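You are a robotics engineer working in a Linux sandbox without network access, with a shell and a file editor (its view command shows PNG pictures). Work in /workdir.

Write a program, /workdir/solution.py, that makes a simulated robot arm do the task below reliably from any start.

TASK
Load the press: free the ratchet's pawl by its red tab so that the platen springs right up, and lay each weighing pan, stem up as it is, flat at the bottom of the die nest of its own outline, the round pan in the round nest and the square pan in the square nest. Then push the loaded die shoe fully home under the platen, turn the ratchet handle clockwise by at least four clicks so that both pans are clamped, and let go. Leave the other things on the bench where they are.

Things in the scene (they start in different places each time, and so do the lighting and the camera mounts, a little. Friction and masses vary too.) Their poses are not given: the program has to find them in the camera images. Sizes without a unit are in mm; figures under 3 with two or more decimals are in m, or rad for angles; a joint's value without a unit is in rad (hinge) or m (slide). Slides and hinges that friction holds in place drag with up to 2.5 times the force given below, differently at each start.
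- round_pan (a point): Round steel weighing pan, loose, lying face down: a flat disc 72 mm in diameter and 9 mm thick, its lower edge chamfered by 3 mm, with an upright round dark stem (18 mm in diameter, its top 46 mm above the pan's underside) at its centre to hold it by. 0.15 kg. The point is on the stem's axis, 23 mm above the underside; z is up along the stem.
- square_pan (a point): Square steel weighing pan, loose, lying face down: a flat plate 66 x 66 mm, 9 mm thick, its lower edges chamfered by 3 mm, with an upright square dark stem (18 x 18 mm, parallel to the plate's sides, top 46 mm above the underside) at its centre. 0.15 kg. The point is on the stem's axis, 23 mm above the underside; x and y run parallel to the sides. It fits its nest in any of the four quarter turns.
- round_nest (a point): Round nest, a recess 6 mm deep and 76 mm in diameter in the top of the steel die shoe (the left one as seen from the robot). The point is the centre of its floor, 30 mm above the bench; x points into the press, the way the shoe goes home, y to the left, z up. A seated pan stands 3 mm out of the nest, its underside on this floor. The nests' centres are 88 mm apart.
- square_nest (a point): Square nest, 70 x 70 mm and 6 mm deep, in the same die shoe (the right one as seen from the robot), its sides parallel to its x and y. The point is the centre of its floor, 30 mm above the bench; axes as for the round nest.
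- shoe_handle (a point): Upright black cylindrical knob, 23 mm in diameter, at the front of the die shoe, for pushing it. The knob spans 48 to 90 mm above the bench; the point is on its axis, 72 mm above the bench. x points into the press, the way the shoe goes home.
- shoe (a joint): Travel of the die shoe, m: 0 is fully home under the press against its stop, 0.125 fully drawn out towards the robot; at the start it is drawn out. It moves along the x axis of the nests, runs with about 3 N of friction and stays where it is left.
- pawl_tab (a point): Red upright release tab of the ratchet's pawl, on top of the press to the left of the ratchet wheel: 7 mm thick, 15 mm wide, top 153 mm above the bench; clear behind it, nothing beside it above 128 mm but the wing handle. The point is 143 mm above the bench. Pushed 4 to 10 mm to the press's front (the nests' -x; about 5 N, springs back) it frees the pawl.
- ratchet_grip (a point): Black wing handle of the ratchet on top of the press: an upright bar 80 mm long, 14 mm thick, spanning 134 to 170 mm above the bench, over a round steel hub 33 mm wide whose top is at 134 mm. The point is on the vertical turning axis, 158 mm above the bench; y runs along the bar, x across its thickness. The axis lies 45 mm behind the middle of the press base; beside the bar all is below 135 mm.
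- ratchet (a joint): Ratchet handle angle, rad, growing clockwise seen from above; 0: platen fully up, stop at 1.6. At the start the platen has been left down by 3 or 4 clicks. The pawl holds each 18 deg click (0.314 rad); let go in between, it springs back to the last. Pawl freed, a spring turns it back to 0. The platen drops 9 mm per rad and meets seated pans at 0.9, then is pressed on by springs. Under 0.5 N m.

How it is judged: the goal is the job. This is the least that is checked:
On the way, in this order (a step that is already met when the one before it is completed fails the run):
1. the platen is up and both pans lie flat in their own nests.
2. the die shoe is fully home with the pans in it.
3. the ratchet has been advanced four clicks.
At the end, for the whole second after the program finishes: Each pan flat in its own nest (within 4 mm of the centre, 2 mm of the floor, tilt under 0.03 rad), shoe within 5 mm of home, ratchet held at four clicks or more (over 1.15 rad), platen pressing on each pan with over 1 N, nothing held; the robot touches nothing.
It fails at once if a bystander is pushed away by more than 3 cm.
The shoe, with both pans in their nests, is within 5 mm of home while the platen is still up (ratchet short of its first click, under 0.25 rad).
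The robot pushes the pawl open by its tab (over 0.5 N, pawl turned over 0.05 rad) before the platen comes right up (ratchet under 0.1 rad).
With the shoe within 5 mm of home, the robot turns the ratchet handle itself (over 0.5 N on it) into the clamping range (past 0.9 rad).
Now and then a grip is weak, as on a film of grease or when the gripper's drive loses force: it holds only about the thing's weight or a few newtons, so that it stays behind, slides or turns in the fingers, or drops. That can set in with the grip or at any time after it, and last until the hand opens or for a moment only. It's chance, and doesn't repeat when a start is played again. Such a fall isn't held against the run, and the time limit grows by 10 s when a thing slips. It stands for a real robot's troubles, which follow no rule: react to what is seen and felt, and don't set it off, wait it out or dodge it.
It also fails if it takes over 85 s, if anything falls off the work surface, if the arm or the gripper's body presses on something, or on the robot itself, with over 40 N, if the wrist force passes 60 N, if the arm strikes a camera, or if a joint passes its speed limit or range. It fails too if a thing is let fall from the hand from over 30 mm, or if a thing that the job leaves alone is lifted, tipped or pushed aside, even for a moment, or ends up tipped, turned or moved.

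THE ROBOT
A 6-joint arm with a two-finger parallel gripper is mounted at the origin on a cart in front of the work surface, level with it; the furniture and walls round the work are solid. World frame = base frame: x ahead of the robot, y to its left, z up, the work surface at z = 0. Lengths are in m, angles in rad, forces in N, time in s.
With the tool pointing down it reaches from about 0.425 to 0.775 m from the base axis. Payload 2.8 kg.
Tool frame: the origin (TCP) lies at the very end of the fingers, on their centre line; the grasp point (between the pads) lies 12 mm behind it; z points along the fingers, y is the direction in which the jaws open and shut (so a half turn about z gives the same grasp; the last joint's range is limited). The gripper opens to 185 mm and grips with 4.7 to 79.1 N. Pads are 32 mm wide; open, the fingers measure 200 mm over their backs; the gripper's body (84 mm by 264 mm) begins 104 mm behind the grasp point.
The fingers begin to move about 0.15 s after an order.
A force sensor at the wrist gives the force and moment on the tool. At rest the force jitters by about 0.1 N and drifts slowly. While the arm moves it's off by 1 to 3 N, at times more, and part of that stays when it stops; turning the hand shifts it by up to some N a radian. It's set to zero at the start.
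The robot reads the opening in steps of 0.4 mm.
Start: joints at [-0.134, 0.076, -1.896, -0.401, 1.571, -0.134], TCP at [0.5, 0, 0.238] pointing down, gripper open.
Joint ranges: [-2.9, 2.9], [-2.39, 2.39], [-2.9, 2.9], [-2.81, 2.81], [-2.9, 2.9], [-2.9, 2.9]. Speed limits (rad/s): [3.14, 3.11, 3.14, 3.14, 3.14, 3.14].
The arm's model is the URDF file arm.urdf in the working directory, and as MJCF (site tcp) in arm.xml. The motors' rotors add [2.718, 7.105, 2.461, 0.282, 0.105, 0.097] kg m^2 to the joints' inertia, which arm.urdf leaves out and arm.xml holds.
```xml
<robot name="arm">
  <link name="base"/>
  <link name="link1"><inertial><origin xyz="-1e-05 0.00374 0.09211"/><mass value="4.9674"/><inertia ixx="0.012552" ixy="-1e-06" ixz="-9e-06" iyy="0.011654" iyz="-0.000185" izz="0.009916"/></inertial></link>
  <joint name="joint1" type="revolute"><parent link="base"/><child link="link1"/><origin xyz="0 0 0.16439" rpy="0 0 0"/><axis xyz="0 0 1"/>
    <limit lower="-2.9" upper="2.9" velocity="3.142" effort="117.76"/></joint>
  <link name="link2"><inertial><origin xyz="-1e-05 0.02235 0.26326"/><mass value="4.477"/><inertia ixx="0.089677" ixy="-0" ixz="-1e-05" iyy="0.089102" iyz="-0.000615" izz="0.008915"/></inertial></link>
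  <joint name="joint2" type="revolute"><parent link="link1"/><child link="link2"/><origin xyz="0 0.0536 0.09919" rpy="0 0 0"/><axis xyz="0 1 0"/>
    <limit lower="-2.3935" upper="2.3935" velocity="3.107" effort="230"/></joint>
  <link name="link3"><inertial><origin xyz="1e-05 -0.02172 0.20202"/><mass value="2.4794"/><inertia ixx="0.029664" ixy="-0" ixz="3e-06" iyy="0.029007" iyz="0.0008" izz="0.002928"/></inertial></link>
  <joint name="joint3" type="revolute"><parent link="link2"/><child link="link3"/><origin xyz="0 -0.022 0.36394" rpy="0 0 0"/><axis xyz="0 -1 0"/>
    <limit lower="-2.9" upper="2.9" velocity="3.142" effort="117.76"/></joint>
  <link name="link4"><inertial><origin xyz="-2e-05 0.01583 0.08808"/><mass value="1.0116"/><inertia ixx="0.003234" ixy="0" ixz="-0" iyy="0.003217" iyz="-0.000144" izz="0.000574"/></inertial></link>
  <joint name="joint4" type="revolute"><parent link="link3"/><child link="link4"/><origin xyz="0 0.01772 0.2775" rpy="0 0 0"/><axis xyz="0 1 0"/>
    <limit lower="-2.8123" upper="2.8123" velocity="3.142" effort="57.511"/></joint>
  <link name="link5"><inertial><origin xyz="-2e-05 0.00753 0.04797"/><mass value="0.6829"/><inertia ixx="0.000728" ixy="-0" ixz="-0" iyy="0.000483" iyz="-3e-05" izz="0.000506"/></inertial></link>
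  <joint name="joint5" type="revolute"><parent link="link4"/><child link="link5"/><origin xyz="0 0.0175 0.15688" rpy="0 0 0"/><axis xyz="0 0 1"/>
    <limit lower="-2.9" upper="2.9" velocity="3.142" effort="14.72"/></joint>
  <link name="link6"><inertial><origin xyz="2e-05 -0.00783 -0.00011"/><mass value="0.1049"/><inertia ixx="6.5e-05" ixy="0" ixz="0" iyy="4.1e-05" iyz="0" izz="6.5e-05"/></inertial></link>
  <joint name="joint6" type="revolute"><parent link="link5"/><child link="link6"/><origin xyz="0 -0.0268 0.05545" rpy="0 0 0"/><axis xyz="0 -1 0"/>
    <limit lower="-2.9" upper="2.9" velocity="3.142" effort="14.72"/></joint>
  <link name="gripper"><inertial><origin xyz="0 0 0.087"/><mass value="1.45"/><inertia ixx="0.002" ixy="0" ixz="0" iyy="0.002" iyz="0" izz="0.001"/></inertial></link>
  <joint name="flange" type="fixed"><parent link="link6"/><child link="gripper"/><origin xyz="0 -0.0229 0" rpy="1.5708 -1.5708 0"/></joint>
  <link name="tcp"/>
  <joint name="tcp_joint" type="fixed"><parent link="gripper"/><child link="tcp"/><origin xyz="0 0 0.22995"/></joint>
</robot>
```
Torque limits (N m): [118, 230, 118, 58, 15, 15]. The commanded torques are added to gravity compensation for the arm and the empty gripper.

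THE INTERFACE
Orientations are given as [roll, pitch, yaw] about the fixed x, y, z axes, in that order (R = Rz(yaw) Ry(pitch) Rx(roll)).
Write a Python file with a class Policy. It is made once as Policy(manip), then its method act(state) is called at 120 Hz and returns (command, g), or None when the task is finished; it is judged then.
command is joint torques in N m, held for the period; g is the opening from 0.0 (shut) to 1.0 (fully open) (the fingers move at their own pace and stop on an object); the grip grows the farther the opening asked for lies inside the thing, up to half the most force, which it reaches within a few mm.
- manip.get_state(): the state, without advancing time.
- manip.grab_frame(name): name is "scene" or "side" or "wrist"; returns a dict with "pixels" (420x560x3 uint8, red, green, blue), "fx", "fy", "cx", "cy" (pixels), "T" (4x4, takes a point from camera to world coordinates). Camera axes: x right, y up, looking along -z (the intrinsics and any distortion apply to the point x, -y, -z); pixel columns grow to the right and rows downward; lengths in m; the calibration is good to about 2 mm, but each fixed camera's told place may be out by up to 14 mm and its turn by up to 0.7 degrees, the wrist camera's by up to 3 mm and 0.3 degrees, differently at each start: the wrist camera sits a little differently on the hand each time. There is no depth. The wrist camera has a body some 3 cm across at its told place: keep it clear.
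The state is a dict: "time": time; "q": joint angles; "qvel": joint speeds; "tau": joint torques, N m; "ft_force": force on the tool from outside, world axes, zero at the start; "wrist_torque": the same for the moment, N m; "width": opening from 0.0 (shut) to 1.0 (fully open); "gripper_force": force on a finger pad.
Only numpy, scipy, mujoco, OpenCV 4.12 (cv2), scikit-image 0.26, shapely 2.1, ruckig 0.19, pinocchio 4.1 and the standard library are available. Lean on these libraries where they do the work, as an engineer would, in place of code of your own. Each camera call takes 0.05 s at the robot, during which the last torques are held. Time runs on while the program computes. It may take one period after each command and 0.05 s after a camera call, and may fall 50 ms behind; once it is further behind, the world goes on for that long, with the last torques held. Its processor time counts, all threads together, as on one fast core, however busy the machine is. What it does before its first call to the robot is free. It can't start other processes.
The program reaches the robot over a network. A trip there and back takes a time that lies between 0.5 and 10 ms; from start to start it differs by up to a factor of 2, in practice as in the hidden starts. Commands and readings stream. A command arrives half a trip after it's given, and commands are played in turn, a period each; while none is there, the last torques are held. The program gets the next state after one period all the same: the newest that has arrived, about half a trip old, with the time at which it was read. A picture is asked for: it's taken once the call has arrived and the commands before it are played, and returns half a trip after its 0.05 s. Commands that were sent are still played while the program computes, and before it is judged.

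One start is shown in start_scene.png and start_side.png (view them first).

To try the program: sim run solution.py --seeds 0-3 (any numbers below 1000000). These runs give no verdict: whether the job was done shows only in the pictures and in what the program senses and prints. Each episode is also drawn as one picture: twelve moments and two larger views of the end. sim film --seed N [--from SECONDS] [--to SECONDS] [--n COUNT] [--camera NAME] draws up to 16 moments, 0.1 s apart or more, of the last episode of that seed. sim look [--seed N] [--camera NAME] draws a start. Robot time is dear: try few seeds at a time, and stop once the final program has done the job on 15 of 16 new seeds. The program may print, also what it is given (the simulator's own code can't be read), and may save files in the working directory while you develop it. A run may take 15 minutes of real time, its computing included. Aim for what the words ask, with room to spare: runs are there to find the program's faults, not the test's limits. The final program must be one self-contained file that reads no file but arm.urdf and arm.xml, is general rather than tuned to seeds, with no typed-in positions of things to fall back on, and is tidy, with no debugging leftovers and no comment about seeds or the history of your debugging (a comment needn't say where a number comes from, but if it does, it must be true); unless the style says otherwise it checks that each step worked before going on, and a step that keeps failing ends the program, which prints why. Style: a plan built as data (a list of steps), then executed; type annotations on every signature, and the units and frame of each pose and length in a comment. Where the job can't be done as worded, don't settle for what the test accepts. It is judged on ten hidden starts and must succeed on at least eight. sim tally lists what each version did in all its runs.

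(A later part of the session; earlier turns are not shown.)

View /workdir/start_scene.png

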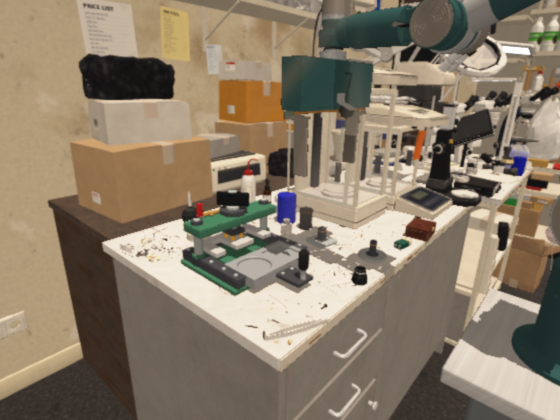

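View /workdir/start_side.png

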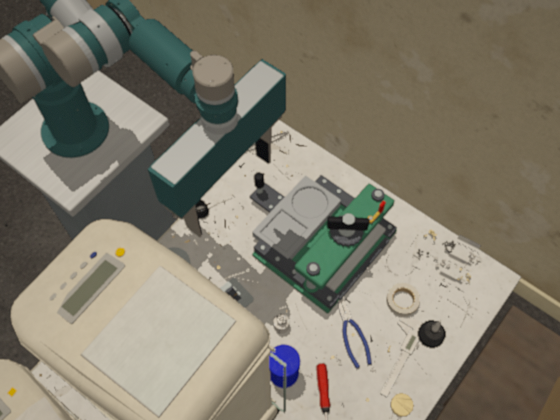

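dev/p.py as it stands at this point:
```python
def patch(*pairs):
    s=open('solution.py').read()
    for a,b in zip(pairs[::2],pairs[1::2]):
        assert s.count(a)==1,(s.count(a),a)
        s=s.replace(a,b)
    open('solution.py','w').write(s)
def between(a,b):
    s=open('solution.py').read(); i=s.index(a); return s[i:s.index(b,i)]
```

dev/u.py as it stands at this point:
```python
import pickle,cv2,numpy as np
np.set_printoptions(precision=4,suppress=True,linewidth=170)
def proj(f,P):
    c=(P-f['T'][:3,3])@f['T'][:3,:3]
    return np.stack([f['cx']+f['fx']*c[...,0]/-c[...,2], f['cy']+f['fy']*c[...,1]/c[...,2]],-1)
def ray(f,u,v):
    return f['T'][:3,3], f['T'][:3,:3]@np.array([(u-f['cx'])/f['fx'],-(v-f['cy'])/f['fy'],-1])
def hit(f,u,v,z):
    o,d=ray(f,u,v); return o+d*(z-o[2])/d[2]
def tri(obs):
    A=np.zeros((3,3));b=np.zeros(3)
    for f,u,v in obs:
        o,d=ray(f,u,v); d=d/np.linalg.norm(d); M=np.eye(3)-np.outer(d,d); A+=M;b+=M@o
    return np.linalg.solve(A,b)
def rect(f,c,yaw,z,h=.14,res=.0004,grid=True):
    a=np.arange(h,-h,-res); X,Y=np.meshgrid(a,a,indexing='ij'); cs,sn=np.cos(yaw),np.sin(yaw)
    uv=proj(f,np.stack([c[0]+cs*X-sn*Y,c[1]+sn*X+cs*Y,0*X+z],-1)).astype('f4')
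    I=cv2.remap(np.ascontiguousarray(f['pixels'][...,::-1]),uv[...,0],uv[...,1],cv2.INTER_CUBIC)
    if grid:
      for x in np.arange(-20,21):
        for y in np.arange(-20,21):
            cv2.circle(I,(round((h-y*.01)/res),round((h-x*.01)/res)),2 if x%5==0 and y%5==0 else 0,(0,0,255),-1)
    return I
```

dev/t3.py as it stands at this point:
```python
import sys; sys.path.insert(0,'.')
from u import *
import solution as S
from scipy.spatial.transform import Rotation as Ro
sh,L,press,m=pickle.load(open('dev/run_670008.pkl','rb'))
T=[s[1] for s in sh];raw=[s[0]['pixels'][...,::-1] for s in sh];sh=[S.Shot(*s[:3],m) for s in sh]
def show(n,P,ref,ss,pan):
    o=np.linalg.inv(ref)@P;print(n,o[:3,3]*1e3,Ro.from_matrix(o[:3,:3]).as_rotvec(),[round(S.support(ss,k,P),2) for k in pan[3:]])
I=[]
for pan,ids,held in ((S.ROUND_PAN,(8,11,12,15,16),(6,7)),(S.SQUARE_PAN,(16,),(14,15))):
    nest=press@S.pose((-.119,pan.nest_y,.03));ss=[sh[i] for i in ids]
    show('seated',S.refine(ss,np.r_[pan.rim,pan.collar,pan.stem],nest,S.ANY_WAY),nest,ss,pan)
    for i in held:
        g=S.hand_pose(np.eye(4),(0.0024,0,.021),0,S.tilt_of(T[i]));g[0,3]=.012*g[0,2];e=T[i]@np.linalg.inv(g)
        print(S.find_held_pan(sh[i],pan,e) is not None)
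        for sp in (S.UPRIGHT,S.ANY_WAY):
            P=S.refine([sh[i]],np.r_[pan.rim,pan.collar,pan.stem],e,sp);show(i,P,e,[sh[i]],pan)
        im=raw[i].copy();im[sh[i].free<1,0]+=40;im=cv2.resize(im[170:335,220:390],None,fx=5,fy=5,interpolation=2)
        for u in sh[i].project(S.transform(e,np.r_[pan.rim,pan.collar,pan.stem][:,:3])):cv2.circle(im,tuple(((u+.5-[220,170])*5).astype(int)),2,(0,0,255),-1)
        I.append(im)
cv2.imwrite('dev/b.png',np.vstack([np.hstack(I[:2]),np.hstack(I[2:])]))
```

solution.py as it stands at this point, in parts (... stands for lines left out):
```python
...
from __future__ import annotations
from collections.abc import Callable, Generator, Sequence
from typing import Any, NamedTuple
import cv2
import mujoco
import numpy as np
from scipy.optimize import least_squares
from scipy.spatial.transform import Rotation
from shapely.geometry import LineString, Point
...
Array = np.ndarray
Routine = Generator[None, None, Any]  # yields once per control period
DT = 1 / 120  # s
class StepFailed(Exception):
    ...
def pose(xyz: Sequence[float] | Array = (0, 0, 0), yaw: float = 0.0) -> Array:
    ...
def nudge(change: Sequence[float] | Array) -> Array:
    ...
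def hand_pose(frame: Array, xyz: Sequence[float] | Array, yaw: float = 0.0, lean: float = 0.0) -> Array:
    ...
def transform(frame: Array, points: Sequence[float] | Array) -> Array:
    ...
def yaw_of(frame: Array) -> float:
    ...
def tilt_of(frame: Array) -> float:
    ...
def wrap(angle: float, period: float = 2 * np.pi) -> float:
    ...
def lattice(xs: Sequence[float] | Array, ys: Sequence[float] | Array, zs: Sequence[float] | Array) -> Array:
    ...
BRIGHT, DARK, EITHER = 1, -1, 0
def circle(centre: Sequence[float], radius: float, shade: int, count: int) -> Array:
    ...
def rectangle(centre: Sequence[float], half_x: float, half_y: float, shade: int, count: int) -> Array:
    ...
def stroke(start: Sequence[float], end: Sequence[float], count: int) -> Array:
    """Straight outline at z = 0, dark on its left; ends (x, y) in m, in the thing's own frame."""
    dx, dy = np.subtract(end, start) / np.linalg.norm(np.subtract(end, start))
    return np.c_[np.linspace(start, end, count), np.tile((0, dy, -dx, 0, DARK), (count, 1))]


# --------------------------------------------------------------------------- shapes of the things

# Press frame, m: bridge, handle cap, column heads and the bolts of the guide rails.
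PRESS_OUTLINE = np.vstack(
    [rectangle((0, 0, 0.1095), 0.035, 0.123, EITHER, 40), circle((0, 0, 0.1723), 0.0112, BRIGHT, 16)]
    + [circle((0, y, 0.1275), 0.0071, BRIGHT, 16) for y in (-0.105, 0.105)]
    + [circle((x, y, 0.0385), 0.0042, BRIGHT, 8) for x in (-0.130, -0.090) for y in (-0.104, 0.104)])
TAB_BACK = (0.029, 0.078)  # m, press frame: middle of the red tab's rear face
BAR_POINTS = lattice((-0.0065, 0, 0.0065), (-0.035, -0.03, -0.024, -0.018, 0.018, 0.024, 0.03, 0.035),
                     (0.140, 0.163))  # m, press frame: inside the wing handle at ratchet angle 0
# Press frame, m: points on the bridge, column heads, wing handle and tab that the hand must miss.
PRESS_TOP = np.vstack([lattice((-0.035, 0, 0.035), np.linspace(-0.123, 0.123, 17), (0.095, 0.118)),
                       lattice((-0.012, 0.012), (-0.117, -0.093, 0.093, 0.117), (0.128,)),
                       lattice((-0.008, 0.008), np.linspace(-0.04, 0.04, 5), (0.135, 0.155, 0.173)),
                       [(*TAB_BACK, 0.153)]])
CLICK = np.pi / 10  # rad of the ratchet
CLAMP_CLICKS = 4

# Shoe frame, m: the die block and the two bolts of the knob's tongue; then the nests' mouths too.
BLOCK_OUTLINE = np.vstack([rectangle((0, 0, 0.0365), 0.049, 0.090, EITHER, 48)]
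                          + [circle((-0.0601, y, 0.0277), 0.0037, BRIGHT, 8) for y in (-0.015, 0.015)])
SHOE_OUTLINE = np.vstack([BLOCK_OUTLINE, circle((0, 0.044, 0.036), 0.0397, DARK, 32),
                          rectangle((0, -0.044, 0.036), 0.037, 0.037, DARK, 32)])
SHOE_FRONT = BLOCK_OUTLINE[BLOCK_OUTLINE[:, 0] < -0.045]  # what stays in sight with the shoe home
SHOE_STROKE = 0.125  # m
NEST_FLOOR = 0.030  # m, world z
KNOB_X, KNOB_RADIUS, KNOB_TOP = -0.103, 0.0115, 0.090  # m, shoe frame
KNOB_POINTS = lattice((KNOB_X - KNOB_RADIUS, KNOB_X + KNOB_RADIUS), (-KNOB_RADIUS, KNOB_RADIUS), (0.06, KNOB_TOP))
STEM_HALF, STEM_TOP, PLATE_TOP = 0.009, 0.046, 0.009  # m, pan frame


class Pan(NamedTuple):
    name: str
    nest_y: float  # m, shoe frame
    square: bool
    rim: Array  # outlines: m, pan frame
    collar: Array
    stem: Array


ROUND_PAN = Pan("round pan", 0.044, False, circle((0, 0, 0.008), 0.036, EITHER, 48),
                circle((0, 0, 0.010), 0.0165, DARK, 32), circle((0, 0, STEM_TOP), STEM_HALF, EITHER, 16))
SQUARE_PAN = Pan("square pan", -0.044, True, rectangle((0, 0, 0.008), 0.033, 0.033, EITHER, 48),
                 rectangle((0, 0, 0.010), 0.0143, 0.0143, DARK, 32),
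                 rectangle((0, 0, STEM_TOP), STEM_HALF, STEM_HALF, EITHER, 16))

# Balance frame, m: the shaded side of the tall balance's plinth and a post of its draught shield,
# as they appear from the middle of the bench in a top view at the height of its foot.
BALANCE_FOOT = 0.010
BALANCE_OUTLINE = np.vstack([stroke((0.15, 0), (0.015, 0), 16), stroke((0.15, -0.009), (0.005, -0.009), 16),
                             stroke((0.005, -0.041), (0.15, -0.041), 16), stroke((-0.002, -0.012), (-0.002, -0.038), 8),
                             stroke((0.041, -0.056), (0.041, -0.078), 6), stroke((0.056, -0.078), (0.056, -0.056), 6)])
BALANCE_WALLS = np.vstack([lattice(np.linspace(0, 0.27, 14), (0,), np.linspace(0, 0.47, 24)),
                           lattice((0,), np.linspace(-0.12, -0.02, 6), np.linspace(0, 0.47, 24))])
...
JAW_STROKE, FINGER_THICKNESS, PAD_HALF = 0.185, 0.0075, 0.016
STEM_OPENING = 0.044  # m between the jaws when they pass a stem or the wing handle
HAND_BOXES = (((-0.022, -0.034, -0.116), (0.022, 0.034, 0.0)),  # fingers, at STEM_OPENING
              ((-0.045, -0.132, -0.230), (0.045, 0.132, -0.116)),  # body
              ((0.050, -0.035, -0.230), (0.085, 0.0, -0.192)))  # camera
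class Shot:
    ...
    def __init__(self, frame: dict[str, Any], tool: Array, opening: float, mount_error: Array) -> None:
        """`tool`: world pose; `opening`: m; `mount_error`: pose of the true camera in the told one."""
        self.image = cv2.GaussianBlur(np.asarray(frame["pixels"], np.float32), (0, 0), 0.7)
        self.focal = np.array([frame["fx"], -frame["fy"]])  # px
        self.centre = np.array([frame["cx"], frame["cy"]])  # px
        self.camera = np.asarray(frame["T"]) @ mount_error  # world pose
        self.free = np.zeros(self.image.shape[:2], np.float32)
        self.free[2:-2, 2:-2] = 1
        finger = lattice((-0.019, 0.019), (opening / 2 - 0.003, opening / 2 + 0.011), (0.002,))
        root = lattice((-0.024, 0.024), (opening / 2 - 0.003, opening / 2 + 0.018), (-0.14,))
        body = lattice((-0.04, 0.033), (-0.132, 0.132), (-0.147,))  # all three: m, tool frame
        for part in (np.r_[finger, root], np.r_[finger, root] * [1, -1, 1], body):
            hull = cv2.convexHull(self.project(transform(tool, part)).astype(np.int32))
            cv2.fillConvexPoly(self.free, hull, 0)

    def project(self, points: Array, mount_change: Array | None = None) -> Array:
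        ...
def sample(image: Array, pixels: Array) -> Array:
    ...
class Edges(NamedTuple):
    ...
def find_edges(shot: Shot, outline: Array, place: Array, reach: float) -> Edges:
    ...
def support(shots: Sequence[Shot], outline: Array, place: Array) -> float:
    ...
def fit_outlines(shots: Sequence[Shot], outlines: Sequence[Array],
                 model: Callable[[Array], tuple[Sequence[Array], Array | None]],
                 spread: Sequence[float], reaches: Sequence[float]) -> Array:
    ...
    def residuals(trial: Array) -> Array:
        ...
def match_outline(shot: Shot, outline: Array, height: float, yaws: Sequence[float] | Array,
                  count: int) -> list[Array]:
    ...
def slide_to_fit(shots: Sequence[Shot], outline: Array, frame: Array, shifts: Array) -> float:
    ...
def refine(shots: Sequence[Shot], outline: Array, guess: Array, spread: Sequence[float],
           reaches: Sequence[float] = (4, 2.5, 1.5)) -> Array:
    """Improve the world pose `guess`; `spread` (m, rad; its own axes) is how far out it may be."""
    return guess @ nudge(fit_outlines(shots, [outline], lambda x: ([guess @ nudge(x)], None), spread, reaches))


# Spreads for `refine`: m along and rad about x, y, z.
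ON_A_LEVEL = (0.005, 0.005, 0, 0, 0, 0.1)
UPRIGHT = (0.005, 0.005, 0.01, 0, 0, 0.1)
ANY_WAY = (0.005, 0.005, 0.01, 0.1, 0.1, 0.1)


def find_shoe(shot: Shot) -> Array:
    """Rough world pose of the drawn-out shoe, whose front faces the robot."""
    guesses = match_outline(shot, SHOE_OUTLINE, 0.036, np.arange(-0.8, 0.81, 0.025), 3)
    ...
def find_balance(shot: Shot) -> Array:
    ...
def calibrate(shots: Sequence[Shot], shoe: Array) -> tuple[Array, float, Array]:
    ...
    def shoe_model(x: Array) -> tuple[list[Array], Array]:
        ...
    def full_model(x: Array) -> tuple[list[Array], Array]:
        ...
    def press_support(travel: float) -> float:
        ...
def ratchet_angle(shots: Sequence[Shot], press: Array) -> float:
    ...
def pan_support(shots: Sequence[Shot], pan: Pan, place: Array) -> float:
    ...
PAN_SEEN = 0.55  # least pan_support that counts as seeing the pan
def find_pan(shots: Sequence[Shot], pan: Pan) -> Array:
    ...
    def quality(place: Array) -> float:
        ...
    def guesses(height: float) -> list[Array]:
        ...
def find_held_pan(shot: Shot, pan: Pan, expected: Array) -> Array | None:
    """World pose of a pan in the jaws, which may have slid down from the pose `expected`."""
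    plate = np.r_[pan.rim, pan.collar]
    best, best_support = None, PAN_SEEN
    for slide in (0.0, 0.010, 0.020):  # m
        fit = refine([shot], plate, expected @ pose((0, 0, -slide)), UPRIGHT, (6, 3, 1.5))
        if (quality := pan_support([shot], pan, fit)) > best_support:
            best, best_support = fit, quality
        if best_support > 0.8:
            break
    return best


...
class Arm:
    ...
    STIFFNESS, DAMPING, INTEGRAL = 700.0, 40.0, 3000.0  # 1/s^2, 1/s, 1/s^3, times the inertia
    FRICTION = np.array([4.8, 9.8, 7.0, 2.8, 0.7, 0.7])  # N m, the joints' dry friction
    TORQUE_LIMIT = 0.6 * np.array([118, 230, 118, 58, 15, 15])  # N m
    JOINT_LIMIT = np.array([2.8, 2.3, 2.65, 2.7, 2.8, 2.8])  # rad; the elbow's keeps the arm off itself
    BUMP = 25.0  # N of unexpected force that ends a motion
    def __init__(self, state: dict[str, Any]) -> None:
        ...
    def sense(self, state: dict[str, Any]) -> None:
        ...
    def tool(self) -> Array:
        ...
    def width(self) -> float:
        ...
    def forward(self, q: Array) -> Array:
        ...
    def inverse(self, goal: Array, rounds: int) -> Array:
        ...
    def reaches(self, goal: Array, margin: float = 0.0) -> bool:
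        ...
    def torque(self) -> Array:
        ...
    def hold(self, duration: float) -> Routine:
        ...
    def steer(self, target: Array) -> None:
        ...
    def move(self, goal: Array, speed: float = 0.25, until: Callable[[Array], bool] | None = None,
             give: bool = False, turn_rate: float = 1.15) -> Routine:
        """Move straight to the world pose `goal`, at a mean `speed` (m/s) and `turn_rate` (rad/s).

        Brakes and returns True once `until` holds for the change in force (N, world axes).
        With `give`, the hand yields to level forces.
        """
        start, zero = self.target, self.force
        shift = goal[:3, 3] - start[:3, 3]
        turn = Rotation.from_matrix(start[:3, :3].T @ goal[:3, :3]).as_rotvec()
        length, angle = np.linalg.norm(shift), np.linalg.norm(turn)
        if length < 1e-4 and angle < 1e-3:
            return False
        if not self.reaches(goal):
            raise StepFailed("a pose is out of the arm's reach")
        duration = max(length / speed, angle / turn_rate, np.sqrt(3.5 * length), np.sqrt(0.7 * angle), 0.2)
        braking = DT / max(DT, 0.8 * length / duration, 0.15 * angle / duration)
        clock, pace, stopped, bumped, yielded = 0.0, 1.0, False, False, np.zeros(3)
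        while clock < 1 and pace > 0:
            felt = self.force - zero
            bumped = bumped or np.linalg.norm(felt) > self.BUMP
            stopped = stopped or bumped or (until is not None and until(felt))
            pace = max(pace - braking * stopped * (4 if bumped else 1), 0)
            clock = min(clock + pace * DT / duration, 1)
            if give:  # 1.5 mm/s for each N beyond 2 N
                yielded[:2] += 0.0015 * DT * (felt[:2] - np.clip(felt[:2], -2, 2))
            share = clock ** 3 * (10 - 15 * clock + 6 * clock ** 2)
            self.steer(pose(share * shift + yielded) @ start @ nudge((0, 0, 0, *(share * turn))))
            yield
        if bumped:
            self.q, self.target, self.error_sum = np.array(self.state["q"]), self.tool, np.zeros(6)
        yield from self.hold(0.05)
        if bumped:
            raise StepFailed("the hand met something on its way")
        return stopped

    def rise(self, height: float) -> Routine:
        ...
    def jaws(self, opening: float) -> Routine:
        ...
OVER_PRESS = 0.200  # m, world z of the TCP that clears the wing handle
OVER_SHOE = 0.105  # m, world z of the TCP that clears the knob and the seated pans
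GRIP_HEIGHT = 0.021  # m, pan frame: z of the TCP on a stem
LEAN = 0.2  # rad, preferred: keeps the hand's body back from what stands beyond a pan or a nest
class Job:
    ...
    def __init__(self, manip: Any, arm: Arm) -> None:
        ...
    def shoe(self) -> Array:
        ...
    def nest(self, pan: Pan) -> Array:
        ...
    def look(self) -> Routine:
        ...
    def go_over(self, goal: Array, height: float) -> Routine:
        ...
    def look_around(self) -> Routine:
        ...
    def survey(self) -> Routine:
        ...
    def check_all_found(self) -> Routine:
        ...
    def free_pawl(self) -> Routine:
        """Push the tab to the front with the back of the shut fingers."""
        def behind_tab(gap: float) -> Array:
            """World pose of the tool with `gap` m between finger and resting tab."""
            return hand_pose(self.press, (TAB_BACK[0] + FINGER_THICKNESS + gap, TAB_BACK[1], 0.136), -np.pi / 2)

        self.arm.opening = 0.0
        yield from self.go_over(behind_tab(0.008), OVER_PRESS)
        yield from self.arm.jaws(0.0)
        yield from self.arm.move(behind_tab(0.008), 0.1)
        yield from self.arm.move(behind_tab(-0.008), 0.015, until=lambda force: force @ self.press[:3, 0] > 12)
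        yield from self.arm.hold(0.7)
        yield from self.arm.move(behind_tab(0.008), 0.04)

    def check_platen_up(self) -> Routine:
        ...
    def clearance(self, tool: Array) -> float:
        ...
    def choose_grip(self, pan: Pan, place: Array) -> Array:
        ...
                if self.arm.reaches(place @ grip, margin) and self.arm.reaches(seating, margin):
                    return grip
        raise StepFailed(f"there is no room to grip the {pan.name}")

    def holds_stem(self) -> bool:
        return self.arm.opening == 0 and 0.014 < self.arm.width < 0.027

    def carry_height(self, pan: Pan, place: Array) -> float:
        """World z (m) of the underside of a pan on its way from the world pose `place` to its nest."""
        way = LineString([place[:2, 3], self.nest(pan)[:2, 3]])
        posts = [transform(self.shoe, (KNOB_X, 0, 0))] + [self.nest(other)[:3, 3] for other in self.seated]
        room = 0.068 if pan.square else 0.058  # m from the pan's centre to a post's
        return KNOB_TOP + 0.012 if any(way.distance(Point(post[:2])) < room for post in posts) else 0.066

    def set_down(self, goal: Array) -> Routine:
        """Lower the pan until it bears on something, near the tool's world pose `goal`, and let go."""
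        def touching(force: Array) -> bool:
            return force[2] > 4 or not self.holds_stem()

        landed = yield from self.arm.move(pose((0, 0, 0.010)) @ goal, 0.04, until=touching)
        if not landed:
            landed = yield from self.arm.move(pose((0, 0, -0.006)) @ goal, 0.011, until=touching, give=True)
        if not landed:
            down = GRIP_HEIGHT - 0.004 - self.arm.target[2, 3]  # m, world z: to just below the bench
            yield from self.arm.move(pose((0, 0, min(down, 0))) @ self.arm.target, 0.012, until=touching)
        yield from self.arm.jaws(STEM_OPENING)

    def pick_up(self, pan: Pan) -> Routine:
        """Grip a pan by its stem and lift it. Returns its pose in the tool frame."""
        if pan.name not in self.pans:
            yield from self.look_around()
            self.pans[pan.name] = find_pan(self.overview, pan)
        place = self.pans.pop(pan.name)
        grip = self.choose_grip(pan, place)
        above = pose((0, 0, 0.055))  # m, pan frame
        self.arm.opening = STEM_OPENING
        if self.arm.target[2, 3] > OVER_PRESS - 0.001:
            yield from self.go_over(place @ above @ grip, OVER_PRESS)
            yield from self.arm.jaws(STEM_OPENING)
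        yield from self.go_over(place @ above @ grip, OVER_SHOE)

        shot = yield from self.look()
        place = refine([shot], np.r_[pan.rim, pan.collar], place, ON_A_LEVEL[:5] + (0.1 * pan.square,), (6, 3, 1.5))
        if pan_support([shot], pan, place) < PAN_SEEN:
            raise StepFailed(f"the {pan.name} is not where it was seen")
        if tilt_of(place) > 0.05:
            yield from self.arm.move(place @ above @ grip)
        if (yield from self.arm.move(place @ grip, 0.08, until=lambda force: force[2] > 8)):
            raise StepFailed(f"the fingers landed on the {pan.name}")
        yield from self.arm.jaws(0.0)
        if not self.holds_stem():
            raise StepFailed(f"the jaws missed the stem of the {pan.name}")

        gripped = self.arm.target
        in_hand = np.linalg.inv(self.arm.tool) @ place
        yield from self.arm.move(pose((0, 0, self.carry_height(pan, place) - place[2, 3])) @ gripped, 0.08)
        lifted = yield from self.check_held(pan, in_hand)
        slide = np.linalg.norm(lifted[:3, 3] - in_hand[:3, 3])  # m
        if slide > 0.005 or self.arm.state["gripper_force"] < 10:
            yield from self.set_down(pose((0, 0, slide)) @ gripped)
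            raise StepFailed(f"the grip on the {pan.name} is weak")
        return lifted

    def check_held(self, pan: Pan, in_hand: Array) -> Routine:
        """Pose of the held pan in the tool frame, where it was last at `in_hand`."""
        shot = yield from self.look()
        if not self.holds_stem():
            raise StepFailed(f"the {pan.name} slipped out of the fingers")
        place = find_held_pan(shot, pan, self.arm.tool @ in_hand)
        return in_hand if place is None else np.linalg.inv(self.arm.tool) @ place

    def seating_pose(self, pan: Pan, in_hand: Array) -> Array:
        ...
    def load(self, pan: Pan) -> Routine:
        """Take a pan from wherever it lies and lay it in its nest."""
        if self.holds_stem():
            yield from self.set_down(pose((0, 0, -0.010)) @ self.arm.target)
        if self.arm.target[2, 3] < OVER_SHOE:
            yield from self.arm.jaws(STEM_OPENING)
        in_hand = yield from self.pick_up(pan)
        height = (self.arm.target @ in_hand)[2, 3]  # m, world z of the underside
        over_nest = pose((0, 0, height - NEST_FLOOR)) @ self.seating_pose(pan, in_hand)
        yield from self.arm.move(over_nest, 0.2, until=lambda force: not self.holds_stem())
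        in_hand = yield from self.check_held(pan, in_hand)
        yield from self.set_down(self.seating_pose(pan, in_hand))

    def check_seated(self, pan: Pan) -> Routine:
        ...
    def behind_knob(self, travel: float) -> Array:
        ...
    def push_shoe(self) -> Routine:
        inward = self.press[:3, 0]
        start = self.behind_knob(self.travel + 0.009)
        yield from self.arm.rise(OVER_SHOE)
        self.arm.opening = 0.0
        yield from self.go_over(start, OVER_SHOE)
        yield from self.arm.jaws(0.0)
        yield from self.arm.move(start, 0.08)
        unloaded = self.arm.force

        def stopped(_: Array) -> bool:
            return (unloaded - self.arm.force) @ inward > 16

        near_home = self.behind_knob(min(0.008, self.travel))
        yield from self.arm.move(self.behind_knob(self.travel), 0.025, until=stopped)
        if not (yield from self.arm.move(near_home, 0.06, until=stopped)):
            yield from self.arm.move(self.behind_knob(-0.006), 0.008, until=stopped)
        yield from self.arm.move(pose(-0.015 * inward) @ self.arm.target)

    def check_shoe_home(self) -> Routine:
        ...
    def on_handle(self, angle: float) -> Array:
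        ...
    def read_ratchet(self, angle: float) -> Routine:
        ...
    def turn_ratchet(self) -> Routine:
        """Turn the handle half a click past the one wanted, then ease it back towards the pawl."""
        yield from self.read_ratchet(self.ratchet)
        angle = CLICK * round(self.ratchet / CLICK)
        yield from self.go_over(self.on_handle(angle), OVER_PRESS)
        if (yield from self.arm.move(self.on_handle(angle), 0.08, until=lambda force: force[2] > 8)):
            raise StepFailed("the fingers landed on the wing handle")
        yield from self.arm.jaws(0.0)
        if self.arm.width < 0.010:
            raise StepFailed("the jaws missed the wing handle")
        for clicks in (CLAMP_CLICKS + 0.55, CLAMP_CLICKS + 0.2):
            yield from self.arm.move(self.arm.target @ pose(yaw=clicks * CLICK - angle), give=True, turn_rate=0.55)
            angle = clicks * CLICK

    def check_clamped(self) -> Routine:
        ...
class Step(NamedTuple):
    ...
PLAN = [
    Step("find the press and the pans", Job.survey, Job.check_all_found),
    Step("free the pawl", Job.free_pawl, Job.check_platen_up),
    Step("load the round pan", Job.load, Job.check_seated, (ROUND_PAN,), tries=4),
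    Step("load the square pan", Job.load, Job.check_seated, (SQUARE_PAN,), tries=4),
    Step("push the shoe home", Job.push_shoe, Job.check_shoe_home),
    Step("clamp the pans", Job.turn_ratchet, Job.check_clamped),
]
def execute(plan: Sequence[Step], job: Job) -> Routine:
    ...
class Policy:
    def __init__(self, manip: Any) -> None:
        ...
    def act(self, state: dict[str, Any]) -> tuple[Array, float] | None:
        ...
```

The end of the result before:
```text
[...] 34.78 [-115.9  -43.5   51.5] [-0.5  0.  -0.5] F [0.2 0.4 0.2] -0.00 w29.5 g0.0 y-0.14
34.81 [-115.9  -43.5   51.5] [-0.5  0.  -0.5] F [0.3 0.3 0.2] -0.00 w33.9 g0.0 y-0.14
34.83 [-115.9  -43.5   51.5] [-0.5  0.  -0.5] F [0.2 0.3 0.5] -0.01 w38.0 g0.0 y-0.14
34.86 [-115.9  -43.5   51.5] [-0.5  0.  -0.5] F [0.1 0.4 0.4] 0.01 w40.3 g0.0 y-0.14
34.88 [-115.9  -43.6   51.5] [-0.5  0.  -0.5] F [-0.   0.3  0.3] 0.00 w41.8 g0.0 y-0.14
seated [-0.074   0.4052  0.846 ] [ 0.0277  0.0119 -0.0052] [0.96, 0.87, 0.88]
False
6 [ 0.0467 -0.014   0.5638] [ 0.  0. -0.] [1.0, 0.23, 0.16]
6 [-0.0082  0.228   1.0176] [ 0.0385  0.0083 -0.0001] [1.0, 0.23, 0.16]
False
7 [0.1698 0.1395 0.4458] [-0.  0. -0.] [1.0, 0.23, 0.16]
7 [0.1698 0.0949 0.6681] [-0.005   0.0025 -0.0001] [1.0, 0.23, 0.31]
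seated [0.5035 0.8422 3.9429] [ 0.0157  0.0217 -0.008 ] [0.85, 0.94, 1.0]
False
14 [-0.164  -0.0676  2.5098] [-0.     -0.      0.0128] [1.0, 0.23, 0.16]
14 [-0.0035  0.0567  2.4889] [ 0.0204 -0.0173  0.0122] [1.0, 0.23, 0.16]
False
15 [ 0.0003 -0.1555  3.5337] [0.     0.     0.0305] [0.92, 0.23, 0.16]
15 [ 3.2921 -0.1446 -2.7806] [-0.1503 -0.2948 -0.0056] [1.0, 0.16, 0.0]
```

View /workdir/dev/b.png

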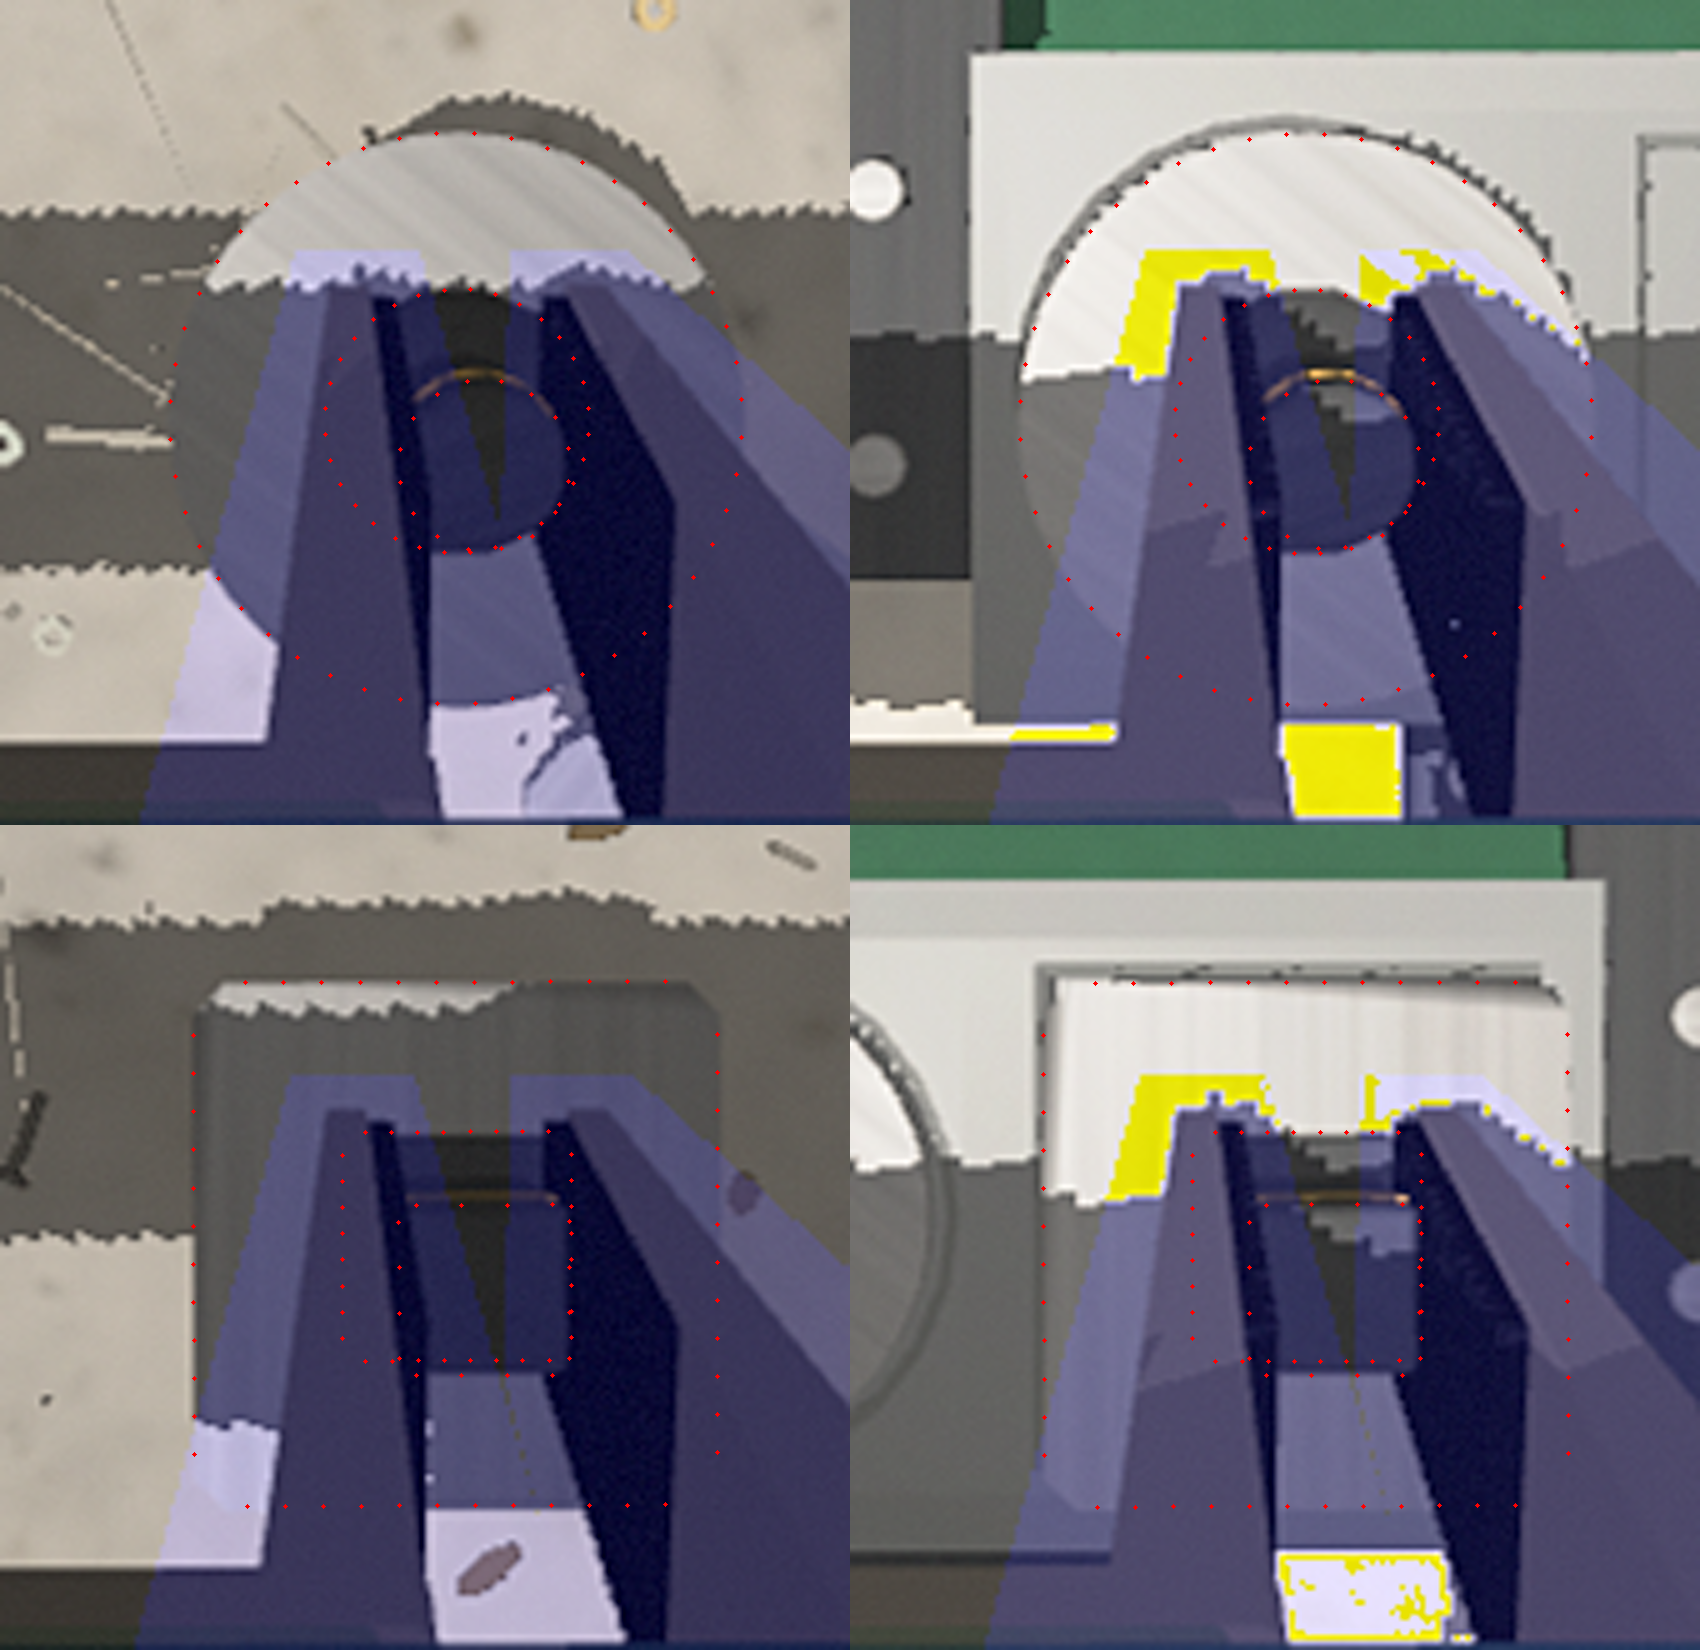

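```bash
cd /workdir; PYTHONPATH=dev python - <<'E'
from p import *
patch(between('        finger = lattice','        body = lattice'),'''        finger = lattice((-0.017, 0.017), (opening / 2 - 0.001, opening / 2 + 0.0095), (0.001,))
        root = lattice((-0.019, 0.019), (opening / 2 - 0.0005, opening / 2 + 0.015), (-0.14,))
''',
'0.033, 0.033, EITHER','0.0334, 0.0334, EITHER',
'UPRIGHT = (0.005, 0.005, 0.01, 0, 0, 0.1)','SHIFTED = (0.005, 0.005, 0.01, 0, 0, 0)',
between('    best, best_support = None','\n\n# -----'),'''    fits = [refine([shot], plate, expected @ pose((0, 0, -slide)), SHIFTED, (4, 2.5, 1.5))
            for slide in (0.0, 0.010, 0.020)]  # m
    best = max(fits, key=lambda fit: support([shot], plate, fit) - 5 * np.linalg.norm((fit - expected)[:3, 3]))
    return best if support([shot], plate, best) > PAN_SEEN else None
''',
'''             give: bool = False, turn_rate''','''             unloaded: Array | None = None, turn_rate''',
'''        With `give`, the hand yields to level forces.''','''        Given the force reading when `unloaded` (N, world axes), the hand yields to loads on it.''',
between('            if give:','            share ='),'''            if unloaded is not None:  # 0.5 mm/s for each N beyond 3 N
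                load = self.force - unloaded
                yielded += 0.0005 * DT * (load - np.clip(load, -3, 3))
''',
'until=touching, give=True)','until=touching)',
'''        yield from self.arm.jaws(0.0)
        if self.arm.width < 0.010:''','''        unloaded = self.arm.force
        yield from self.arm.jaws(0.0)
        if self.arm.width < 0.010:''',
'''            yield from self.arm.move(self.arm.target @ pose(yaw=clicks * CLICK - angle), give=True, turn_rate=0.55)
''','''            turned = self.arm.target @ pose(yaw=clicks * CLICK - angle)
            if (yield from self.arm.move(turned, until=lambda force: self.arm.width > 0.019,
                                         unloaded=unloaded, turn_rate=0.55)):
                raise StepFailed("the wing handle forced the jaws apart")
''',
'''    def carry_height(''','''    def holds_firmly(self) -> bool:
        return self.holds_stem() and self.arm.state["gripper_force"] > 15

    def carry_height(''',
between('''        if not self.holds_stem():
            raise StepFailed(f"the jaws missed''','    def check_held'),'''        self.pans[pan.name] = place
        if not self.holds_firmly():
            raise StepFailed(f"the jaws have no firm hold of the {pan.name}")

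        gripped = self.arm.target
        in_hand = np.linalg.inv(self.arm.tool) @ place
        yield from self.arm.move(pose((0, 0, self.carry_height(pan, place) - place[2, 3])) @ gripped, 0.08,
                                 until=lambda force: not self.holds_firmly())
        slide = 0.0  # m
        if self.holds_firmly() and (self.arm.target @ in_hand)[2, 3] > self.carry_height(pan, place) - 0.003:
            lifted = yield from self.check_held(pan, in_hand)
            slide = np.linalg.norm(lifted[:3, 3] - in_hand[:3, 3])
            if slide < 0.007 and self.holds_firmly():
                del self.pans[pan.name]
                return lifted
        yield from self.set_down(pose((0, 0, slide)) @ gripped)
        raise StepFailed(f"the grip on the {pan.name} gave way")

''',
between('        landed = yield from self.arm.move(pose((0, 0, 0.010))','        yield from self.arm.jaws(STEM_OPENING)\n\n    def pick_up'),'''        below_bench = min(GRIP_HEIGHT - goal[2, 3], 0) - 0.006
        for above, speed in ((0.010, 0.03), (-0.006, 0.011), (below_bench, 0.012)):  # m over the goal, m/s
            stage = pose((0, 0, above)) @ goal
            if stage[2, 3] < self.arm.target[2, 3] and (yield from self.arm.move(stage, speed, until=touching)):
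                break
''',
'''        yield from self.set_down(self.seating_pose(pan, in_hand))
''','''        seating = self.seating_pose(pan, in_hand)
        yield from self.go_over(seating, max(self.arm.target[2, 3], seating[2, 3] + 0.012))
        yield from self.set_down(seating)
''')
E
sed -i 's/S.UPRIGHT/S.SHIFTED/; s/S.refine(ss,np.r_\[pan.rim,/S.refine(ss,np.r_[/' dev/t3.py; python dev/t3.py
cat solution.py dev/tail.py > dev/dbg.py; sim run dev/dbg.py --seeds 4-5
cat > dev/c.py <<'E'
import sys
from u import *
for n in sys.argv[1:]:
    sh,L,press,m=pickle.load(open(n,'rb'))
    g=L[:,14]>20
    print(n,[('%.1f'%L[i,0],((L[i,1:4]-press[:3,3])@press[:3,:3]*1e3).round(1).tolist(),L[i-30,7:10].round(0).tolist()) for i in np.where(g[:-1]&~g[1:])[0]],'maxerr %.1f'%(np.linalg.norm(L[:,1:4]-L[:,4:7],axis=1).max()*1e3))
E
python dev/c.py dev/run_*
```

```text
seated [-0.0553  0.2938  0.1356] [0.022  0.0074 0.0026] [0.95, 0.87, 0.84]
False
seed 4: ran (44.49 s, 2.12 s of it while the program computed)
  peaks (forces smoothed over 0.04 s; joint_speed as a share of its limit): {'wrist_N': 22.82, 'joint_speed': 0.75}
  printed:
      6.2 s  find the press and the pans: done, shoe 121.9 mm out, ratchet at 0.93 rad
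     11.0 s  free the pawl: done, ratchet at 0.00 rad
     20.7 s  load the round pan: done, 0.2 mm off centre
     28.8 s  load the square pan: done, 0.9 mm off centre
     34.5 s  push the shoe home: done, shoe -0.1 mm out
     42.9 s  clamp the pans: done, ratchet at 1.24 rad
    dev/run_682367.pkl
seed 5: ran (44.59 s, 2.33 s of it while the program computed)
  peaks (forces smoothed over 0.04 s; joint_speed as a share of its limit): {'wrist_N': 21.74, 'joint_speed': 0.74}
  printed:
      6.4 s  find the press and the pans: done, shoe 116.0 mm out, ratchet at 0.93 rad
     11.3 s  free the pawl: done, ratchet at -0.00 rad
     20.9 s  load the round pan: done, 0.3 mm off centre
     29.2 s  load the square pan: done, 0.8 mm off centre
     34.7 s  push the shoe home: done, shoe -0.0 mm out
     43.1 s  clamp the pans: done, ratchet at 1.24 rad
    dev/run_677159.pkl
seed 4 drawn, picture: /workdir/pics/film_4_4.png
seed 5 drawn, picture: /workdir/pics/film_4_5.png
2 run
dev/run_670008.pkl [('17.0', [-116.6, 44.1, 86.9], [-0.0, 0.0, -2.0]), ('18.5', [-116.1, 44.1, 54.9], [0.0, 0.0, -2.0]), ('22.6', [-194.4, -275.8, 21.9], [0.0, 0.0, 0.0]), ('34.7', [-115.9, -43.6, 51.5], [-1.0, 0.0, 0.0]), ('48.2', [-0.0, 0.0, 143.1], [-5.0, -2.0, 16.0])] maxerr 3.1
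dev/run_677159.pkl [('17.5', [-218.2, -266.0, 87.1], [1.0, -2.0, -2.0]), ('20.1', [-113.7, 44.3, 61.9], [-1.0, -0.0, 2.0]), ('28.3', [-113.0, -43.8, 51.6], [-0.0, 0.0, -2.0]), ('41.8', [0.0, 0.0, 143.1], [-8.0, -4.0, 15.0])] maxerr 3.0
dev/run_682367.pkl [('19.9', [-119.9, 44.3, 51.6], [0.0, 0.0, -2.0]), ('28.0', [-119.0, -43.7, 51.6], [-0.0, -0.0, -1.0]), ('41.6', [0.1, 0.0, 143.1], [-11.0, -4.0, 18.0])] maxerr 2.7
Traceback (most recent call last):
  File "<stdin>", line 2, in <module>
  File "/workdir/dev/p.py", line 4, in patch
    assert s.count(a)==1,(s.count(a),a)
           ^^^^^^^^^^^^^
AssertionError: (0, '        landed = yield from self.arm.move(pose((0, 0, 0.010)) @ goal, 0.04, until=touching)\n        if not landed:\n            landed = yield from self.arm.move(pose((0, 0, -0.006)) @ goal, 0.011, until=touching, give=True)\n        if not landed:\n            down = GRIP_HEIGHT - 0.004 - self.arm.target[2, 3]  # m, world z: to just below the bench\n            yield from self.arm.move(pose((0, 0, min(down, 0))) @ self.arm.target, 0.012, until=touching)\n')
Traceback (most recent call last):
  File "/workdir/dev/t3.py", line 16, in <module>
    for sp in (S.SHIFTED,S.ANY_WAY):
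               ^^^^^^^^^
AttributeError: module 'solution' has no attribute 'SHIFTED'
```

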